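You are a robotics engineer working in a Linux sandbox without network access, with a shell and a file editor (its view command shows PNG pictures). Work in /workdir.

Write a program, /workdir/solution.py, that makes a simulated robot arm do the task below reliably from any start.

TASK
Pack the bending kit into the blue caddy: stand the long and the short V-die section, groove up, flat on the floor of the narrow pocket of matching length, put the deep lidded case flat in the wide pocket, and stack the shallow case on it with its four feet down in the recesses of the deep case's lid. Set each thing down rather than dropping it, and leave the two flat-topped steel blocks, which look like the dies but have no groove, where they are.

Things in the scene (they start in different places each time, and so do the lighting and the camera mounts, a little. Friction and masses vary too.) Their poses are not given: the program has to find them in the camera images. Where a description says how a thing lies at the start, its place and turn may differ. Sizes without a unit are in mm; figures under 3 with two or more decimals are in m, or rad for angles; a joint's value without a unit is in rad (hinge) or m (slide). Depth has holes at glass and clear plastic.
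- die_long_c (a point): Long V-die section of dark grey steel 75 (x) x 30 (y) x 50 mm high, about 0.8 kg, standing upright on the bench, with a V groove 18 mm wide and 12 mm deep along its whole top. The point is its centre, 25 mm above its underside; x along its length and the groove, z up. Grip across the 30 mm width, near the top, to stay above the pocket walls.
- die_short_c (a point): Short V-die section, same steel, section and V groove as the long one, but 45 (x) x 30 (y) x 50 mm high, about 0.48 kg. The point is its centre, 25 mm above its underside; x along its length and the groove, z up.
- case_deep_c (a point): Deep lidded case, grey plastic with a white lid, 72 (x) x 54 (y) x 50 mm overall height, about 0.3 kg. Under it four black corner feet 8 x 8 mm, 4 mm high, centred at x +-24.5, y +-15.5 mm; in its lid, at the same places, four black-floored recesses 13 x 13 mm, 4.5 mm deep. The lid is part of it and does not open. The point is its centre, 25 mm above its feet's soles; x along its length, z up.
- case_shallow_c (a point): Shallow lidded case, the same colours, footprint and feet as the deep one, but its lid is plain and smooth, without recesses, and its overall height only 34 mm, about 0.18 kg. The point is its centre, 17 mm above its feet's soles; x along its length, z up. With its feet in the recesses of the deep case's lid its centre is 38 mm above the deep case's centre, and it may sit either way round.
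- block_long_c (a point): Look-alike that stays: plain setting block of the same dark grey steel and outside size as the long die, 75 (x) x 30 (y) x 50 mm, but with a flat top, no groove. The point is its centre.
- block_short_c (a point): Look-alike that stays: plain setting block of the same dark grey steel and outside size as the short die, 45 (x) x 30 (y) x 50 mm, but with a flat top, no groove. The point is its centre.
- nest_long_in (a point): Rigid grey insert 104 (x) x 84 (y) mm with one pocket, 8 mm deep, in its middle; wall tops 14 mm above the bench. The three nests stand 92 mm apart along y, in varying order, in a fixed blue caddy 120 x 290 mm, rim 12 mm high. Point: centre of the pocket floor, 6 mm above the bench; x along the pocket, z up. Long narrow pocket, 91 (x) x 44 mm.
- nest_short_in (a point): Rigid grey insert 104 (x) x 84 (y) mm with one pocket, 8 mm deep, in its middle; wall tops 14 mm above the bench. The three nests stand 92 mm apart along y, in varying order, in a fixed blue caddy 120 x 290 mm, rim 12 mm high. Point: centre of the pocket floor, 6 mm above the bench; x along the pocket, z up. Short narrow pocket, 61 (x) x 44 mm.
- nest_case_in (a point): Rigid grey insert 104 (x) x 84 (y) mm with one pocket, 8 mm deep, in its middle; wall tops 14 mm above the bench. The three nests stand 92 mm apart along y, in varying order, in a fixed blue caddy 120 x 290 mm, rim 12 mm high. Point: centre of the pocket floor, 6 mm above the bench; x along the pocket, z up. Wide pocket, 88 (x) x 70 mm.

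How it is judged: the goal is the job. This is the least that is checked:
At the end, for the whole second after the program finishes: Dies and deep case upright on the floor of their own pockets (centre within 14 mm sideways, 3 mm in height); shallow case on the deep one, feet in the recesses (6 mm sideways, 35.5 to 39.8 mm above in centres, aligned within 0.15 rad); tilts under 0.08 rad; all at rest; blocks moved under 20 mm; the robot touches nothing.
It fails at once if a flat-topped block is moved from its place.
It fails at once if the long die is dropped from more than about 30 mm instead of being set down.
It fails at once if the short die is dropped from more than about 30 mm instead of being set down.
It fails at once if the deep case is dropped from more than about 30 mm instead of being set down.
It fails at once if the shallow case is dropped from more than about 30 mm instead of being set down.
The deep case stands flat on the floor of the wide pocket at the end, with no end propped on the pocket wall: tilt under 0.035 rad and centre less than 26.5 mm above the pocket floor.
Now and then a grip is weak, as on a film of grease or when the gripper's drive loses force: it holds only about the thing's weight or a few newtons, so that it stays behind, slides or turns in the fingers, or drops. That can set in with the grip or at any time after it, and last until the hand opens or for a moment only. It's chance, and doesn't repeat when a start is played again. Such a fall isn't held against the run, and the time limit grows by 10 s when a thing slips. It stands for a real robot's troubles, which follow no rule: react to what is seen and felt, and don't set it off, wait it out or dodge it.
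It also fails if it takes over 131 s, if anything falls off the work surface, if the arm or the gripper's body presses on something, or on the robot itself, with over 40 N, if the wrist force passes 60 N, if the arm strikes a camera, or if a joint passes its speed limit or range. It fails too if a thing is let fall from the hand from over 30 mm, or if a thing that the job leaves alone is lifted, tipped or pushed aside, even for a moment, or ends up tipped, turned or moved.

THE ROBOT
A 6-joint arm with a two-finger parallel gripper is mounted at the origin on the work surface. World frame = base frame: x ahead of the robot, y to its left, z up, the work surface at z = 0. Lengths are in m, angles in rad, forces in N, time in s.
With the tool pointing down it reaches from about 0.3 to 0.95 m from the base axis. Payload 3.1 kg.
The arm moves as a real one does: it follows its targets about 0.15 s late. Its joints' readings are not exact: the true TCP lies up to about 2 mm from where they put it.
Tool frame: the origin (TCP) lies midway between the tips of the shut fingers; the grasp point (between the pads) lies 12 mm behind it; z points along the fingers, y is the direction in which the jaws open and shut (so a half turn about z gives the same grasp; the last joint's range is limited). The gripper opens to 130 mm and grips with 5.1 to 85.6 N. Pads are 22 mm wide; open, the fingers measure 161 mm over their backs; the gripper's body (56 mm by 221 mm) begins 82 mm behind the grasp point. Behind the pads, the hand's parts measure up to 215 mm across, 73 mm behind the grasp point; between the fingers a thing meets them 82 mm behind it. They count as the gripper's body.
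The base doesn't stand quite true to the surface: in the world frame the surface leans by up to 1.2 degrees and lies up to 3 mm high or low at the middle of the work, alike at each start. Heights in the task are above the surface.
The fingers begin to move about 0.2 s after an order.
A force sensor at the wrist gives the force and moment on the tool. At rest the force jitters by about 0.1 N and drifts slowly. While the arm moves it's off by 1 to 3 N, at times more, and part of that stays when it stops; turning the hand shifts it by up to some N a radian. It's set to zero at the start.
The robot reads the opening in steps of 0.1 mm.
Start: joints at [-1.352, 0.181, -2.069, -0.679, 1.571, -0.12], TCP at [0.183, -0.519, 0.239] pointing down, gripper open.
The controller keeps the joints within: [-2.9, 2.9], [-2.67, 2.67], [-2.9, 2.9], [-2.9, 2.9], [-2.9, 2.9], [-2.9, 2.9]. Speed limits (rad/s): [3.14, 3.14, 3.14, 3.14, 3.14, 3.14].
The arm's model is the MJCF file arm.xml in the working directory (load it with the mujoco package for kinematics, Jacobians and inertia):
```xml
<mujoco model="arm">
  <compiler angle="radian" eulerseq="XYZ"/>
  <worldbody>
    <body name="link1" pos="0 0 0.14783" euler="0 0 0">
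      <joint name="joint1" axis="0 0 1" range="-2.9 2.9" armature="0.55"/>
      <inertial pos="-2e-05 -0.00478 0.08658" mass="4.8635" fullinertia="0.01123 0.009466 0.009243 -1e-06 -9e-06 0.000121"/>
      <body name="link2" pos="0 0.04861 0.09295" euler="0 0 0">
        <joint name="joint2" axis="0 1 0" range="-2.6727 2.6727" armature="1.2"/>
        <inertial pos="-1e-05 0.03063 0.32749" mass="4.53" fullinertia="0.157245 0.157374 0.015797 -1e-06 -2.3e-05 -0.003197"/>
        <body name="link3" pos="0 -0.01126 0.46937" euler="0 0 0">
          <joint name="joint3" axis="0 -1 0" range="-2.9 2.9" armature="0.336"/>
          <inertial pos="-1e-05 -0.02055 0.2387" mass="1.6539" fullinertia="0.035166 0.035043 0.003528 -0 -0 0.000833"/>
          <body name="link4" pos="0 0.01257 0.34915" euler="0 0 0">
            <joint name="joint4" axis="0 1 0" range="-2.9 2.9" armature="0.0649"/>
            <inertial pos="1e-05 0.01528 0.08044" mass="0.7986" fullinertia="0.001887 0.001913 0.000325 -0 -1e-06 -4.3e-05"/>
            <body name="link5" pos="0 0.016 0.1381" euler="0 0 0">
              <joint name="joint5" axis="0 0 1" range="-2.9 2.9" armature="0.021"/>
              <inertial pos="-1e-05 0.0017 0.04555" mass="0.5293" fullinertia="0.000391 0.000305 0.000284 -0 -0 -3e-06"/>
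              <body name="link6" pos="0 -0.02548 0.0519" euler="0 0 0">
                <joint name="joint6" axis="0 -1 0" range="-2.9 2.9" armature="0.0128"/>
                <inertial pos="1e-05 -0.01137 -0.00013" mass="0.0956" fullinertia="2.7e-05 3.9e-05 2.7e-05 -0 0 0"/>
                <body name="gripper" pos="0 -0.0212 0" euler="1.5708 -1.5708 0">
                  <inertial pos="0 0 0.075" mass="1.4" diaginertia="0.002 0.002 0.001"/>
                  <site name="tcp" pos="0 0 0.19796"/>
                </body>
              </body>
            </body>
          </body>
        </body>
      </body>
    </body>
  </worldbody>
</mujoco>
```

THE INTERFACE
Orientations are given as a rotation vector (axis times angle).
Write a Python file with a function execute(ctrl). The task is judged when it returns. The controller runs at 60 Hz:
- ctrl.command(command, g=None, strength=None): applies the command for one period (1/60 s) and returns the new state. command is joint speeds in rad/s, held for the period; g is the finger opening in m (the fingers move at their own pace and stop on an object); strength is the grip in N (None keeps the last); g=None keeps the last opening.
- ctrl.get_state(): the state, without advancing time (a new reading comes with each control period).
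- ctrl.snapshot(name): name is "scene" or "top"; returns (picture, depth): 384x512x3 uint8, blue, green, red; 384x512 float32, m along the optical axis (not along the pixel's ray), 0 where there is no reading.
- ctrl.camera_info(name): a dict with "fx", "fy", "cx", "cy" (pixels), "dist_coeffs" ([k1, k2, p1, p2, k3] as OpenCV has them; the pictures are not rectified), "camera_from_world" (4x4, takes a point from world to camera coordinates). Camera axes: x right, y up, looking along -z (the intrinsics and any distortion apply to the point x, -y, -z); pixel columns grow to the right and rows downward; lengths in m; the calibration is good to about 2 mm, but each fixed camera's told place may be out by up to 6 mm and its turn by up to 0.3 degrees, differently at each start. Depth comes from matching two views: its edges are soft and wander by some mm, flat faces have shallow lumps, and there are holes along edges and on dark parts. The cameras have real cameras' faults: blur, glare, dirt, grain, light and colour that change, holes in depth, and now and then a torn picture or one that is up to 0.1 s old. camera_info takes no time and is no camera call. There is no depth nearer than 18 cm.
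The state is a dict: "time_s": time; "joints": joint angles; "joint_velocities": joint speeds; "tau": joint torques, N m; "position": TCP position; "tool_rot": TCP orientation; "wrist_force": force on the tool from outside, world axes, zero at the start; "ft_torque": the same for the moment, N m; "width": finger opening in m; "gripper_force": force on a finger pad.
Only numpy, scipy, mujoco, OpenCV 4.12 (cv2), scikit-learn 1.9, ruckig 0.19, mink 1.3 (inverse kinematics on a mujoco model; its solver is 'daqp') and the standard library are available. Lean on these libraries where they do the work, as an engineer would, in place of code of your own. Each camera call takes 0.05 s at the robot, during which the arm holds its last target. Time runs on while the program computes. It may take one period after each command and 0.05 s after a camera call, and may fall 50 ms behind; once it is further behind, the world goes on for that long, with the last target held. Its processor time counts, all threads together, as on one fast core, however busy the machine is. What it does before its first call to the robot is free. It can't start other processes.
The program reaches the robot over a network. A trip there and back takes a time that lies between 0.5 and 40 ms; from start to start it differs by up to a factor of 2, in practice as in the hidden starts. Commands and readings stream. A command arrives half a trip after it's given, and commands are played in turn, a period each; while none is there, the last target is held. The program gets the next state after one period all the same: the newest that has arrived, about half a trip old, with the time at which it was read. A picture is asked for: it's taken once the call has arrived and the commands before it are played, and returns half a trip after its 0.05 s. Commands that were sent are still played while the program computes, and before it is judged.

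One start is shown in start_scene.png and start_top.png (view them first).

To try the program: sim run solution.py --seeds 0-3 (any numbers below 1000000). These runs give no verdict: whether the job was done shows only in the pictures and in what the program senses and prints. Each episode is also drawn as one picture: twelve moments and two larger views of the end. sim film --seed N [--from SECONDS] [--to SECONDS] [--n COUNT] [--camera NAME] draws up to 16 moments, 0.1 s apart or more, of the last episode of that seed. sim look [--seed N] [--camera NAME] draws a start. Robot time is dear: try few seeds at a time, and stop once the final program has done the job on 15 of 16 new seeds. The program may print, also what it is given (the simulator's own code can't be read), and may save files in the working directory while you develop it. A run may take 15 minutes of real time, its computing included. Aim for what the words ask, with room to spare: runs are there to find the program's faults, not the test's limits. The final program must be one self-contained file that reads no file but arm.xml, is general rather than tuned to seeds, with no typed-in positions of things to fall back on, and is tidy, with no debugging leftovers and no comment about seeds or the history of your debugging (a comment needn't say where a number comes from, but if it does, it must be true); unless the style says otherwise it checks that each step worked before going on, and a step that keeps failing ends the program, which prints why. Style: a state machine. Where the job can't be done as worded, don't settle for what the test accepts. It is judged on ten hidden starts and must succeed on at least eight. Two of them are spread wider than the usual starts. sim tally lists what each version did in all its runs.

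View /workdir/start_scene.png

View /workdir/start_top.png

```bash
cd /workdir; ls -la; cat arm.xml | head -5; sim --help; sim run --help; nproc; python -V
```

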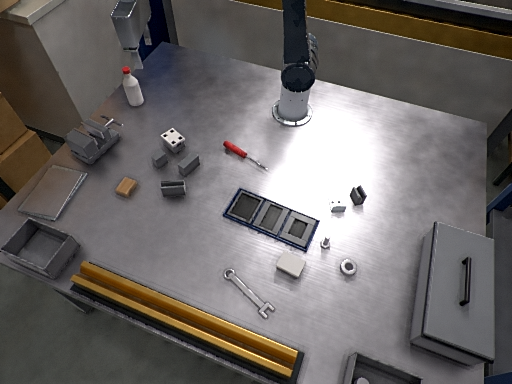

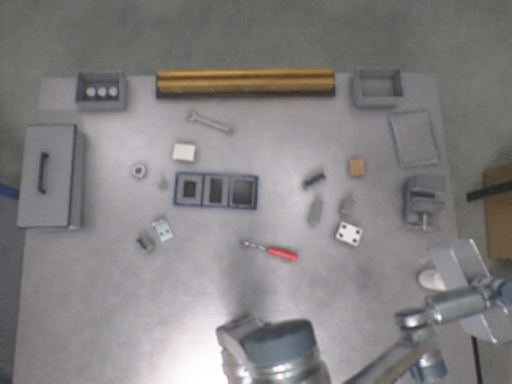

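```text
total 532
drwxr-xr-x  3 agent agent   4096 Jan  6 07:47 .
drwxr-xr-x 23 root  root    4096 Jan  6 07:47 ..
-rw-r--r--  1 agent agent   2080 Jan  1  1970 arm.xml
drwxr-xr-x  2 agent agent   4096 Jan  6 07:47 pics
-rw-r--r--  1 agent agent 285476 Jan  1  1970 start_scene.png
-rw-r--r--  1 agent agent 237602 Jan  1  1970 start_top.png
<mujoco model="arm">
  <compiler angle="radian" eulerseq="XYZ"/>
  <worldbody>
    <body name="link1" pos="0 0 0.14783" euler="0 0 0">
      <joint name="joint1" axis="0 0 1" range="-2.9 2.9" armature="0.55"/>
usage: sim [-h] {run,look,film,tally} ...

positional arguments:
  {run,look,film,tally}

options:
  -h, --help            show this help message and exit
usage: sim run [-h] [--seeds SEEDS] [--film] program

positional arguments:
  program

options:
  -h, --help     show this help message and exit
  --seeds SEEDS
  --film
4
Python 3.13.15
```

```bash
cd /workdir; sim look --help; sim film --help; ls pics; mkdir -p data; cat > cap.py <<'E'
import numpy as np, pickle, time, os
def execute(ctrl):
    d={'info':{n:ctrl.camera_info(n) for n in('scene','top')},'state':ctrl.get_state(),'scene':[],'top':[]}
    for i in range(10):
        for n in('scene','top'):
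            d[n].append(ctrl.snapshot(n))
    print(d['info'],d['state'],ctrl.get_state()['time_s'])
    k=len([f for f in os.listdir('data') if f.startswith('cap')])
    pickle.dump(d,open(f'data/cap{k}.pkl','wb'))
E
sim run cap.py --seeds 0; ls data pics
```

```text
usage: sim look [-h] [--seed SEED] [--camera CAMERA]

options:
  -h, --help       show this help message and exit
  --seed SEED
  --camera CAMERA
usage: sim film [-h] [--seed SEED] [--from START] [--to STOP] [--n N]
                [--camera CAMERA]

options:
  -h, --help       show this help message and exit
  --seed SEED
  --from START
  --to STOP
  --n N
  --camera CAMERA
seed 0: ran (2.37 s, 0.05 s of it while the program computed)
  peaks (forces smoothed over 0.04 s; joint_speed as a share of its limit): {'wrist_N': 0.02, 'joint_speed': 0.0}
  printed:
    {'scene': {'fx': 344.504, 'fy': 344.44800000000004, 'cx': 251.3, 'cy': 195.57999999999998, 'dist_coeffs': array([-0.04981,  0.05189, -0.00034,  0.00079, -0.01515]), 'camera_from_world': array([[-3.87400031e-01,  9.21911411e-01,  7.52799147e-04,
             1.76226992e-01],
           [-7.80584139e-01, -3.28446589e-01,  5.31800000e-01,
             3.44088890e-01],
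           [ 4.90519743e-01,  2.05431713e-01,  8.46869644e-01,
            -1.37610754e+00],
           [ 0.00000000e+00,  0.00000000e+00,  0.00000000e+00,
             1.00000000e+00]])}, 'top': {'fx': 349.00800000000004, 'fy': 348.10400000000004, 'cx': 247.98000000000002, 'cy': 193.44400000000002, 'dist_coeffs': array([-0.05142,  0.05377, -0.00019,  0.00067, -0.01749]), 'camera_from_world': array([[-0.00731703, -0.99995739,  0.00562879, -0.00737862],
           [ 0.98126947, -0.00609645,  0.19254365, -0.48460722],
           [-0.19250113,  0.0069322 ,  0.98127227, -1.09938933],
           [ 0.        ,  0.        ,  0.        ,  1.        ]])}} {'time_s': 0.0, 'joints': array([-1.35212991,  0.18484205, -2.06938351, -0.67683255,  1.57331046,
           -0.12008455]), 'joint_velocities': array([ 7.28578605e-05, -2.95421319e-04, -3.62540480e-04, -2.22652225e-04,
           -8.93907511e-04,  9.41356924e-05]), 'tau': array([ -1.89083745, -21.92839443,  18.42185951,  -4.46747204,
             0.07521847,   0.02235599]), 'position': array([ 0.18325959, -0.51796304,  0.23579436]), 'tool_rot': array([-2.55896803,  1.81156454,  0.00501762]), 'wrist_force': array([0., 0., 0.]), 'ft_torque': array([-4.31535742e-05, -6.07184576e-04,  3.67292265e-04]), 'gripper_force': 0.0, 'width': 0.130438} 1.0167
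1 run
data:
cap0.pkl

pics:
```

```bash
cd /workdir; sim run cap.py --seeds 1-7 | grep seed; ls data pics; cat > v.py <<'E'
import numpy as np,pickle,cv2,sys
def ortho(info,imgs,res=0.001,x0=.25,x1=.9,y0=-.5,y1=.5,z=0):
    X,Y=np.meshgrid(np.arange(x1,x0,-res),np.arange(y1,y0,-res),indexing='ij')
    P=np.stack([X,Y,X*0+z],-1).reshape(-1,3)
    T=info['camera_from_world'];c=(P@T[:3,:3].T+T[:3,3])*[1,-1,-1]
    K=np.array([[info['fx'],0,info['cx']],[0,info['fy'],info['cy']],[0,0,1]])
    uv=cv2.projectPoints(c,np.zeros(3),np.zeros(3),K,info['dist_coeffs'])[0].reshape(*X.shape,2).astype('f4')
    return cv2.remap(imgs,uv[...,0],uv[...,1],cv2.INTER_CUBIC)
def cloud(info,dep):
    K=np.array([[info['fx'],0,info['cx']],[0,info['fy'],info['cy']],[0,0,1]])
    u,v=np.meshgrid(np.arange(512.),np.arange(384.))
    n=cv2.undistortPoints(np.stack([u,v],-1).reshape(-1,1,2),K,info['dist_coeffs']).reshape(384,512,2)
    c=np.stack([n[...,0]*dep,-n[...,1]*dep,-dep],-1)
    T=np.linalg.inv(info['camera_from_world'])
    return c@T[:3,:3].T+T[:3,3]
if __name__=='__main__':
  d=pickle.load(open(f'data/cap{sys.argv[1]}.pkl','rb'))
  rows=[]
  for n in('top','scene'):
    im=np.median([a for a,b in d[n]],0).astype('u1')
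    D=np.array([b for a,b in d[n]]);D[D==0]=np.nan
    print(n,np.nanmedian(np.nanstd(D,0)),np.linalg.inv(d['info'][n]['camera_from_world'])[:3,3])
    D=np.nanmedian(D,0);Z=cloud(d['info'][n],D)[...,2]
    zc=cv2.applyColorMap(np.clip((np.nan_to_num(Z)+.015)/.08*255,0,255).astype('u1'),cv2.COLORMAP_TURBO);zc[np.isnan(Z)]=0
    rows.append(np.hstack([ortho(d['info'][n],im),ortho(d['info'][n],zc)]))
  cv2.imwrite('o.png',np.vstack(rows))
E
python v.py 0 2>/dev/null
```

View /workdir/o.png

```text
seed 1: ran (2.33 s)
seed 2: ran (2.33 s)
seed 3: ran (2.33 s)
seed 4: ran (2.33 s)
seed 5: ran (2.38 s, 0.05 s of it while the program computed)
seed 6: ran (2.32 s)
seed 7: ran (2.33 s)
data:
cap0.pkl
cap1.pkl
cap2.pkl
cap3.pkl
cap4.pkl
cap5.pkl
cap6.pkl
cap7.pkl

pics:
top 0.0034177504 [ 0.26384259 -0.0027115   1.17214984]
scene 0.003652604 [1.01186859 0.23324528 0.98226457]
```

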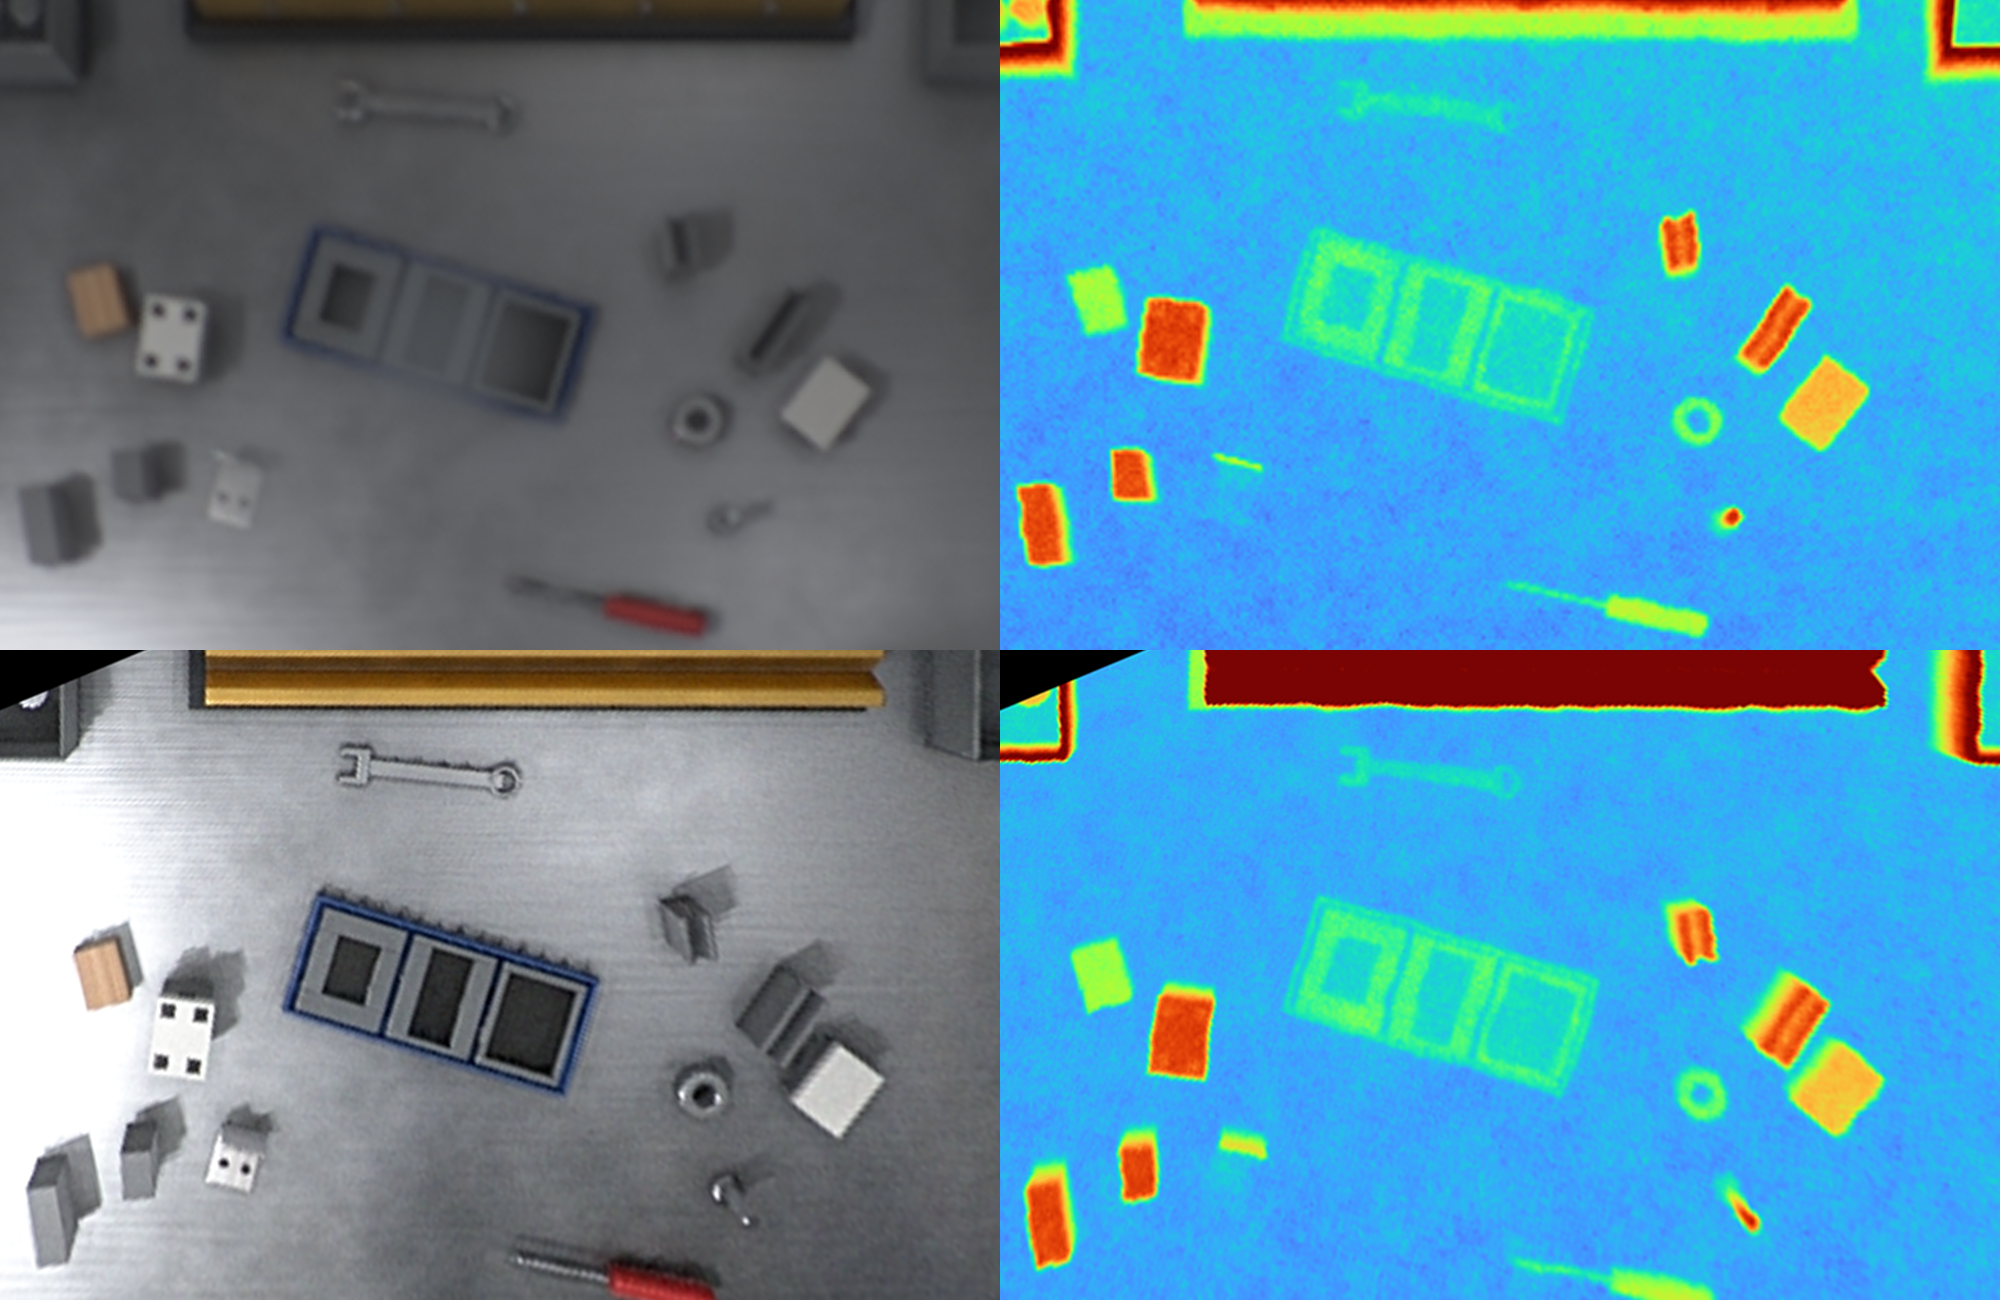

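```bash
cd /workdir; cat > v2.py <<'E'
from v import *
import warnings;warnings.simplefilter('ignore')
for g in (0,1):
  rows=[]
  for k in range(4*g,4*g+4):
    d=pickle.load(open(f'data/cap{k}.pkl','rb'));r=[]
    for n in('top','scene'):
        im=np.median([a for a,b in d[n]],0).astype('u1')
        D=np.array([b for a,b in d[n]]);D[D==0]=np.nan
        print(k,n,np.nanmedian(np.nanstd(D,0)),np.linalg.inv(d['info'][n]['camera_from_world'])[:3,3])
        D=np.nanmedian(D,0);Z=cloud(d['info'][n],D)[...,2]
        zc=cv2.applyColorMap(np.clip((np.nan_to_num(Z)+.015)/.08*255,0,255).astype('u1'),cv2.COLORMAP_TURBO);zc[np.isnan(Z)]=0
        kw=dict(res=.002,x0=.15,x1=.95,y0=-.6,y1=.6)
        if n=='top': r+=[ortho(d['info'][n],im,**kw),ortho(d['info'][n],zc,**kw)]
        else: r+=[ortho(d['info'][n],im,**kw)]
    rows.append(np.hstack(r))
  cv2.imwrite(f'o{g}.png',np.vstack(rows))
E
python v2.py
```

View /workdir/o0.png

View /workdir/o1.png

```text
0 top 0.0034177504 [ 0.26384259 -0.0027115   1.17214984]
0 scene 0.003652604 [1.01186859 0.23324528 0.98226457]
1 top 0.0035777094 [0.25759555 0.02492062 1.19836935]
1 scene 0.0036451062 [1.03126881 0.23934597 0.96813495]
2 top 0.0035582772 [0.27061888 0.00812627 1.1994307 ]
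2 scene 0.0036216413 [1.0304842 0.2239104 0.969466 ]
3 top 0.0036594078 [ 0.24723451 -0.00514511  1.19650082]
3 scene 0.0036568257 [1.02805824 0.24899163 0.96899117]
4 top 0.0035980567 [0.24620059 0.00794424 1.19305326]
4 scene 0.0033893194 [1.01491038 0.21167956 0.94399412]
5 top 0.003518587 [0.25621175 0.01975193 1.18413278]
5 scene 0.0035537756 [1.01829151 0.2209846  0.96822809]
6 top 0.0034568403 [ 0.28336185 -0.00623577  1.18682075]
6 scene 0.0035660784 [1.01357931 0.2274172  0.97483967]
7 top 0.0034952238 [ 0.24310041 -0.00154618  1.17708658]
7 scene 0.003327604 [1.00637045 0.21590936 0.94326083]
```

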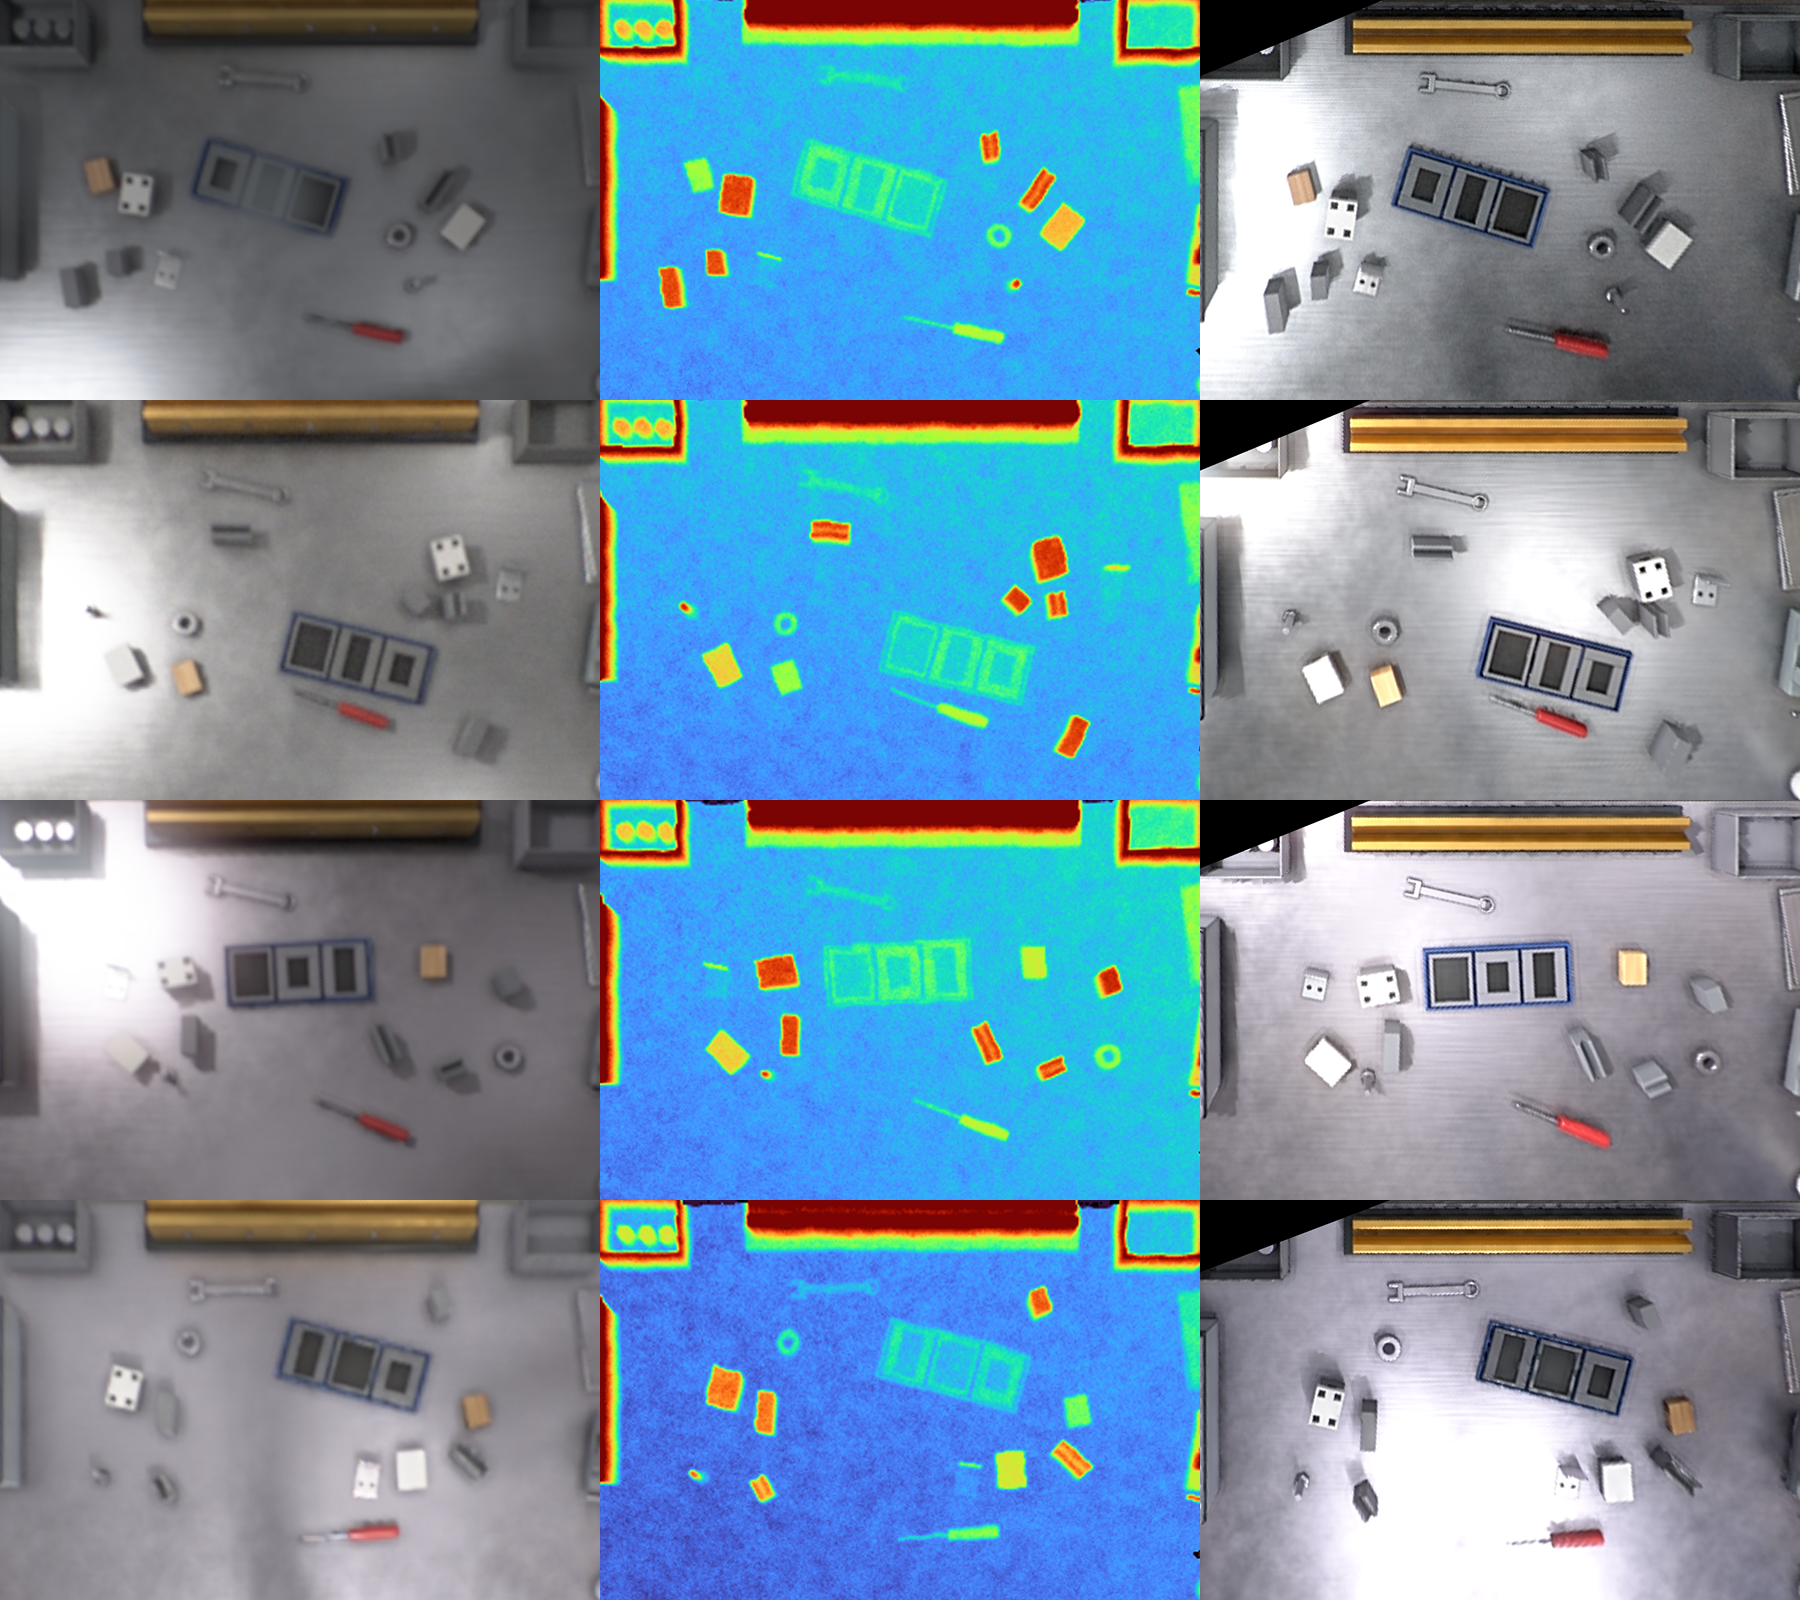

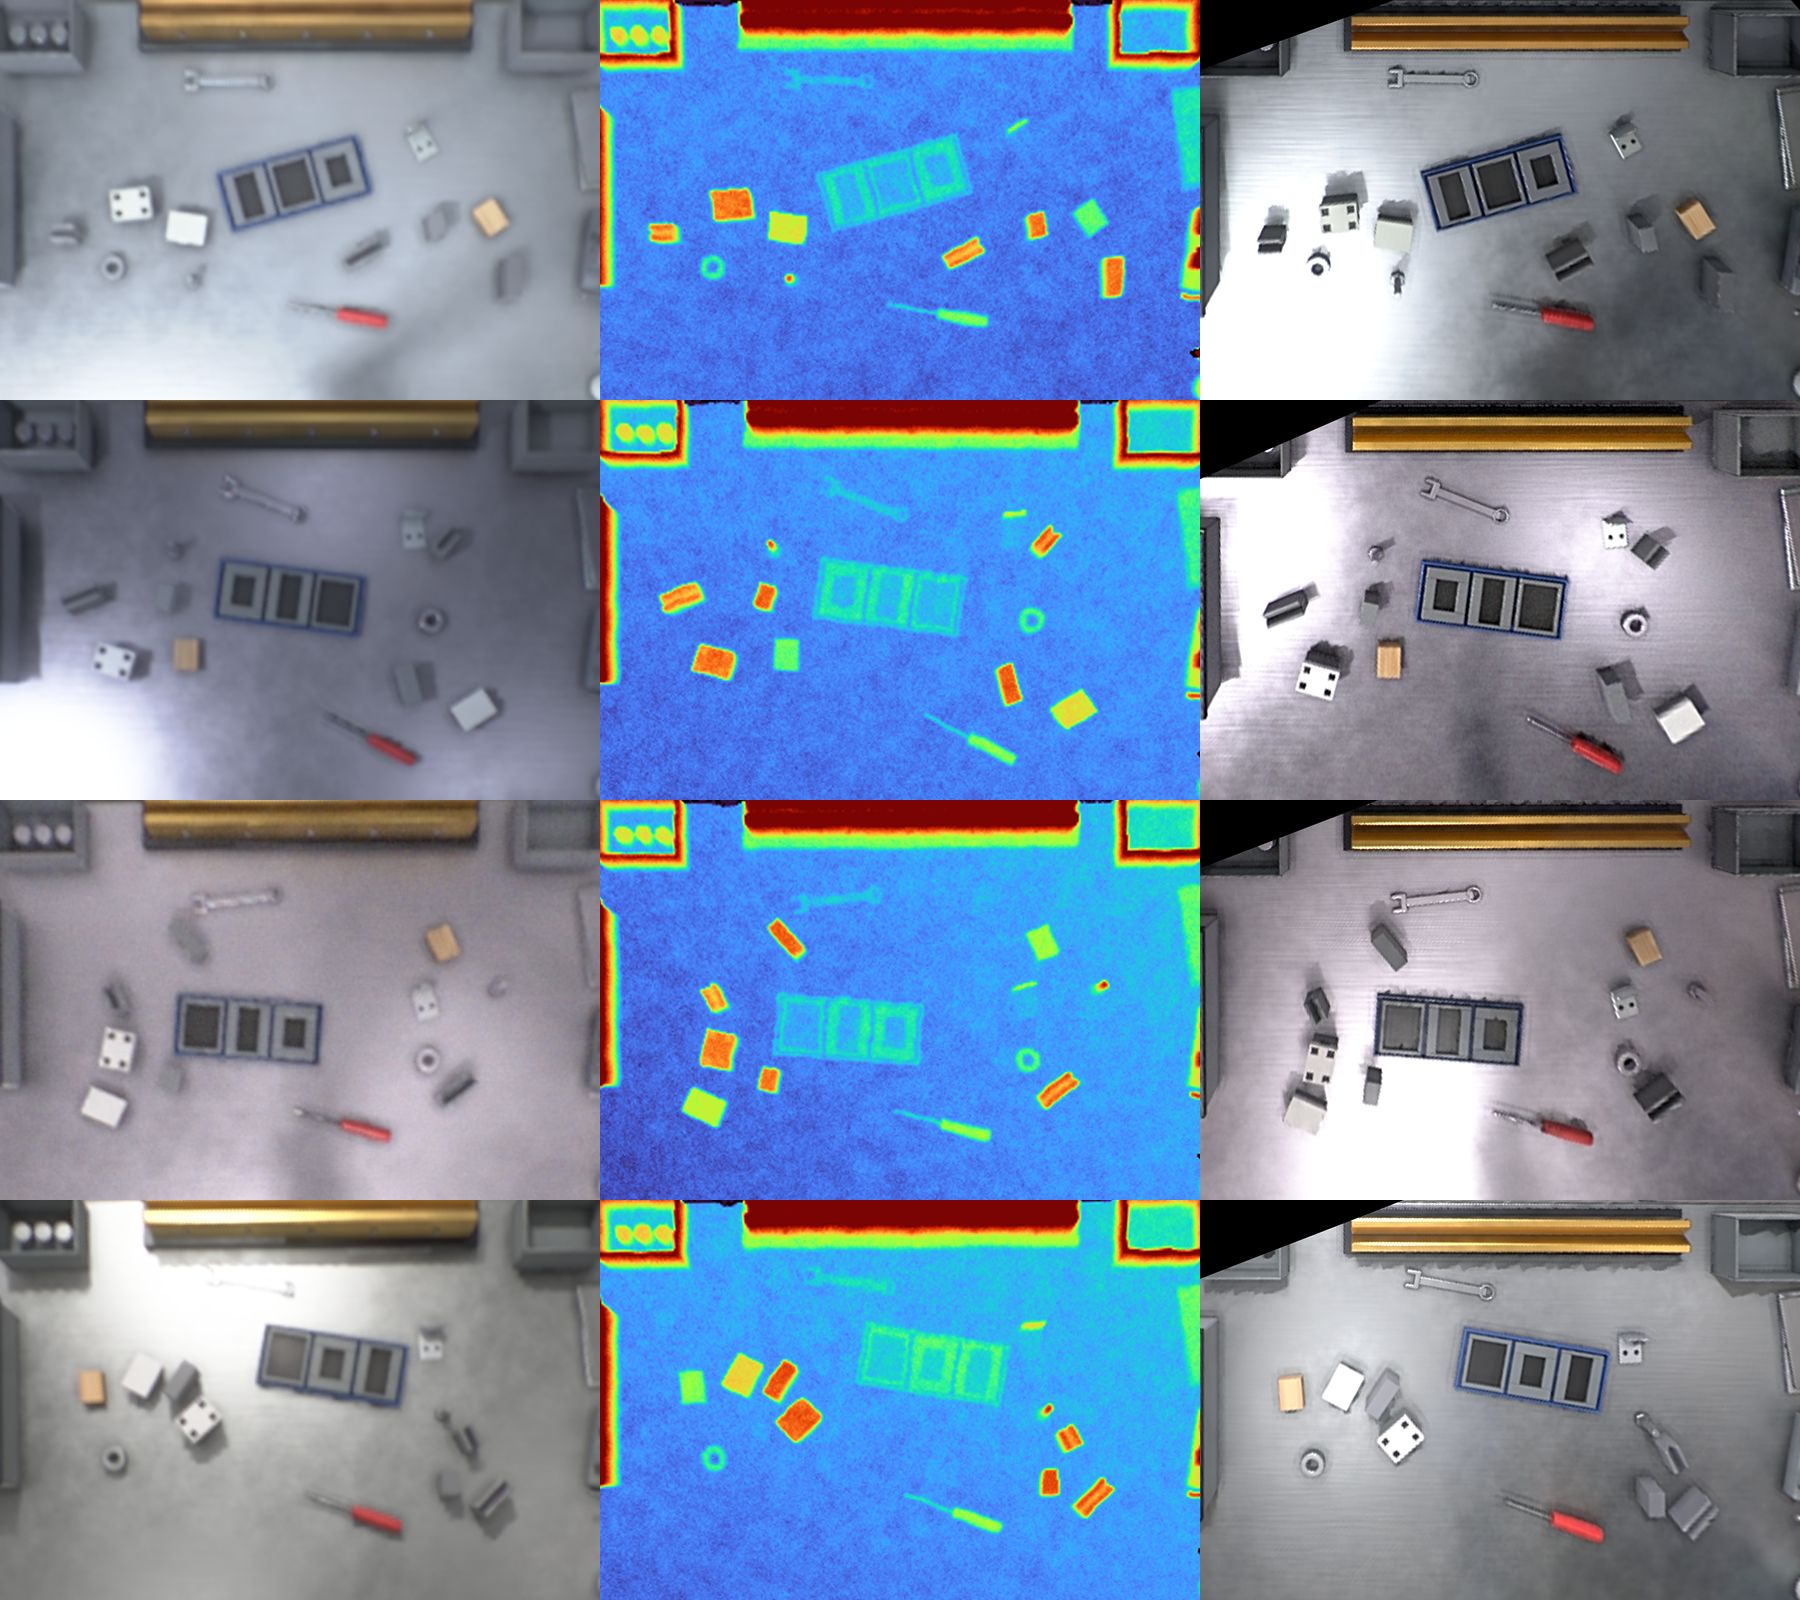

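```bash
cd /workdir; cat > t1.py <<'E'
import numpy as np, pickle, mujoco, mink, ruckig
from scipy.spatial.transform import Rotation as Rot
DT=1/60
def down(yaw): return Rot.from_euler('z',yaw).as_matrix()@np.diag([1.,-1,-1])
def execute(ctrl):
    m=mujoco.MjModel.from_xml_path('arm.xml');cfg=mink.Configuration(m)
    task=mink.FrameTask('tcp','site',1.,1.)
    def ik(p,R,q):
        cfg.update(q);task.set_target(mink.SE3.from_rotation_and_translation(mink.SO3.from_matrix(R),p))
        for i in range(2): cfg.integrate_inplace(mink.solve_ik(cfg,[task],DT,'daqp',damping=1e-6),DT)
        return cfg.q.copy()
    s=ctrl.get_state();q=s['joints'].copy();log=[];shots=[]
    R=Rot.from_rotvec(s['tool_rot']).as_matrix();cur=np.r_[s['position'],np.arctan2(R[1,0],R[0,0])]
    def step(qn,**k):
        nonlocal q
        s=ctrl.command((qn-q)/DT,**k);q=qn;s=dict(s);s['q']=q;s['cur']=cur;log.append(s);return s
    def move(t,v=.5,**k):
        nonlocal cur
        o=ruckig.Ruckig(4,DT);i=ruckig.InputParameter(4);out=ruckig.OutputParameter(4)
        i.current_position=cur;i.target_position=t;i.max_velocity=[v]*3+[1.8];i.max_acceleration=[1.2]*3+[4];i.max_jerk=[8]*3+[25];i.synchronization=ruckig.Synchronization.Phase
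        while True:
            r=o.update(i,out);cur=np.array(out.new_position);step(ik(cur[:3],down(cur[3]),q),**k);out.pass_to_input(i)
            if r!=ruckig.Result.Working:break
    def wait(t,**k):
        for i in range(int(t*60)):s=step(q,**k)
        return s
    def shot():
        s=wait(.6);shots.append({'state':s,**{n:[ctrl.snapshot(n) for i in range(8)] for n in('scene','top')}})
        print(s['time_s'],s['position']-cur[:3],s['joints']-q,s['wrist_force'],s['ft_torque'],s['width'])
    np.set_printoptions(precision=4,suppress=True);print(cur)
    shot()
    move([.55,0,.2,0]);move([.55,0,.09,0]);shot()
    wait(1.5,g=.0);shot()
    move([.55,0,.09,-np.pi/2]);shot()
    wait(1.2,g=.06);shot()
    move([.55,0,.09,-1.15]);shot()
    move([.5,-.3,.09,-1.15]);shot()
    move([.5,.3,.09,0]);shot()
    # touch the bench
    move([.72,-.05,.09,0],g=0.);move([.72,-.05,.02,0]);s=wait(.7);f0=s['wrist_force']
    for i in range(200):
        cur=cur-[0,0,.01*DT,0];s=step(ik(cur[:3],down(cur[3]),q))
        if s['wrist_force'][2]-f0[2]>4:break
    wait(.7);move([.72,-.05,.05,0])
    pickle.dump({'info':{n:ctrl.camera_info(n) for n in('scene','top')},'log':log,'shots':shots},open('data/t1.pkl','wb'))
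E
sim run t1.py --seeds 4; python - <<'E'
import pickle,numpy as np,cv2
d=pickle.load(open('data/t1.pkl','rb'))
r=[]
for s in d['shots'][1:7]:
    a=np.median([x for x,_ in s['scene']],0).astype('u1')[60:260,150:350]
    b=np.median([x for x,_ in s['top']],0).astype('u1')[100:300,150:350]
    r.append(cv2.resize(np.hstack([a,b]),None,fx=2.4,fy=2.4,interpolation=cv2.INTER_CUBIC))
cv2.imwrite('o.png',np.vstack([np.hstack(r[i:i+2]) for i in(0,2,4)]))
np.set_printoptions(precision=4,suppress=True,linewidth=200)
for s in d['log'][-180:-30:3]:print(round(s['time_s'],2),s['cur'][2].round(4),s['position'],s['wrist_force'],s['ft_torque'])
E
python -c "import matplotlib"
```

View /workdir/o.png

```text
seed 4: stopped at 27.87 s: the program stopped with an error, or used up its computing time (27.87 s)
  peaks (forces smoothed over 0.04 s; joint_speed as a share of its limit): {'wrist_N': 15.68, 'joint_speed': 0.58}
  printed:
    Traceback (most recent call last):
      File "/workdir/t1.py", line 45, in execute
        pickle.dump({'info':{n:ctrl.camera_info(n) for n in('scene','top')},'log':log,'shots':shots},open('data/t1.pkl','wb'))
        ~~~~~~~~~~~^^^^^^^^^^^^^^^^^^^^^^^^^^^^^^^^^^^^^^^^^^^^^^^^^^^^^^^^^^^^^^^^^^^^^^^^^^^^^^^^^^^^^^^^^^^^^^^^^^^^^^^^^^^
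    OSError: [Errno 27] File too large
    [ 0.1833 -0.518   0.2358 -1.232 ]
    0.6 [-0. -0.  0.] [-0.      0.      0.0001 -0.     -0.     -0.    ] [ 0.0237 -0.0938 -0.1209] [ 0.0044 -0.006  -0.0007] 0.130438
    4.4167 [ 0.0013 -0.0008  0.0029] [ 0.     -0.0043  0.0003 -0.0024 -0.0027  0.    ] [ 0.9408 -0.3619  0.0464] [-0.0024 -0.0225  0.0133] 0.130438
    7.3417 [ 0.0012 -0.0007  0.0027] [ 0.0001 -0.004   0.0001 -0.0025 -0.0026 -0.    ] [ 0.9791 -0.157   0.2444] [ 0.0006 -0.0245  0.0129] 0.000484
    10.2417 [ 0.0012 -0.0007  0.0027] [ 0.0001 -0.004   0.0001 -0.0025 -0.0025 -0.0001] [ 0.0252  0.375  -0.0457] [0.015  0.0033 0.0004] 0.000484
    12.8583 [ 0.0012 -0.0007  0.0027] [ 0.0001 -0.004   0.0001 -0.0025 -0.0025 -0.    ] [0.0425 0.3469 0.0388] [0.0245 0.0056 0.007 ] 0.060016
    15.1167 [ 0.0012 -0.0007  0.0027] [ 0.0001 -0.004   0.0001 -0.0025 -0.0025 -0.001 ] [0.0216 0.1324 0.1951] [ 0.0218  0.0033 -0.0013] 0.060016
    17.7 [ 0.0007 -0.001   0.0028] [ 0.0006 -0.0041 -0.0001 -0.0027 -0.0027 -0.    ] [ 0.1959  0.1547 -0.0322] [0.0227 0.0033 0.0024] 0.060016
    20.9 [ 0.0023 -0.0019  0.0029] [-0.002  -0.0042 -0.0002 -0.0026 -0.0063 -0.    ] [ 0.7765 -0.546   0.2807] [-0.0038 -0.0069  0.0147] 0.060016
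seed 4 drawn, picture: /workdir/pics/film_9_4.png
1 run
Traceback (most recent call last):
  File "<stdin>", line 2, in <module>
_pickle.UnpicklingError: pickle data was truncated
Traceback (most recent call last):
  File "<string>", line 1, in <module>
    import matplotlib
ModuleNotFoundError: No module named 'matplotlib'
```

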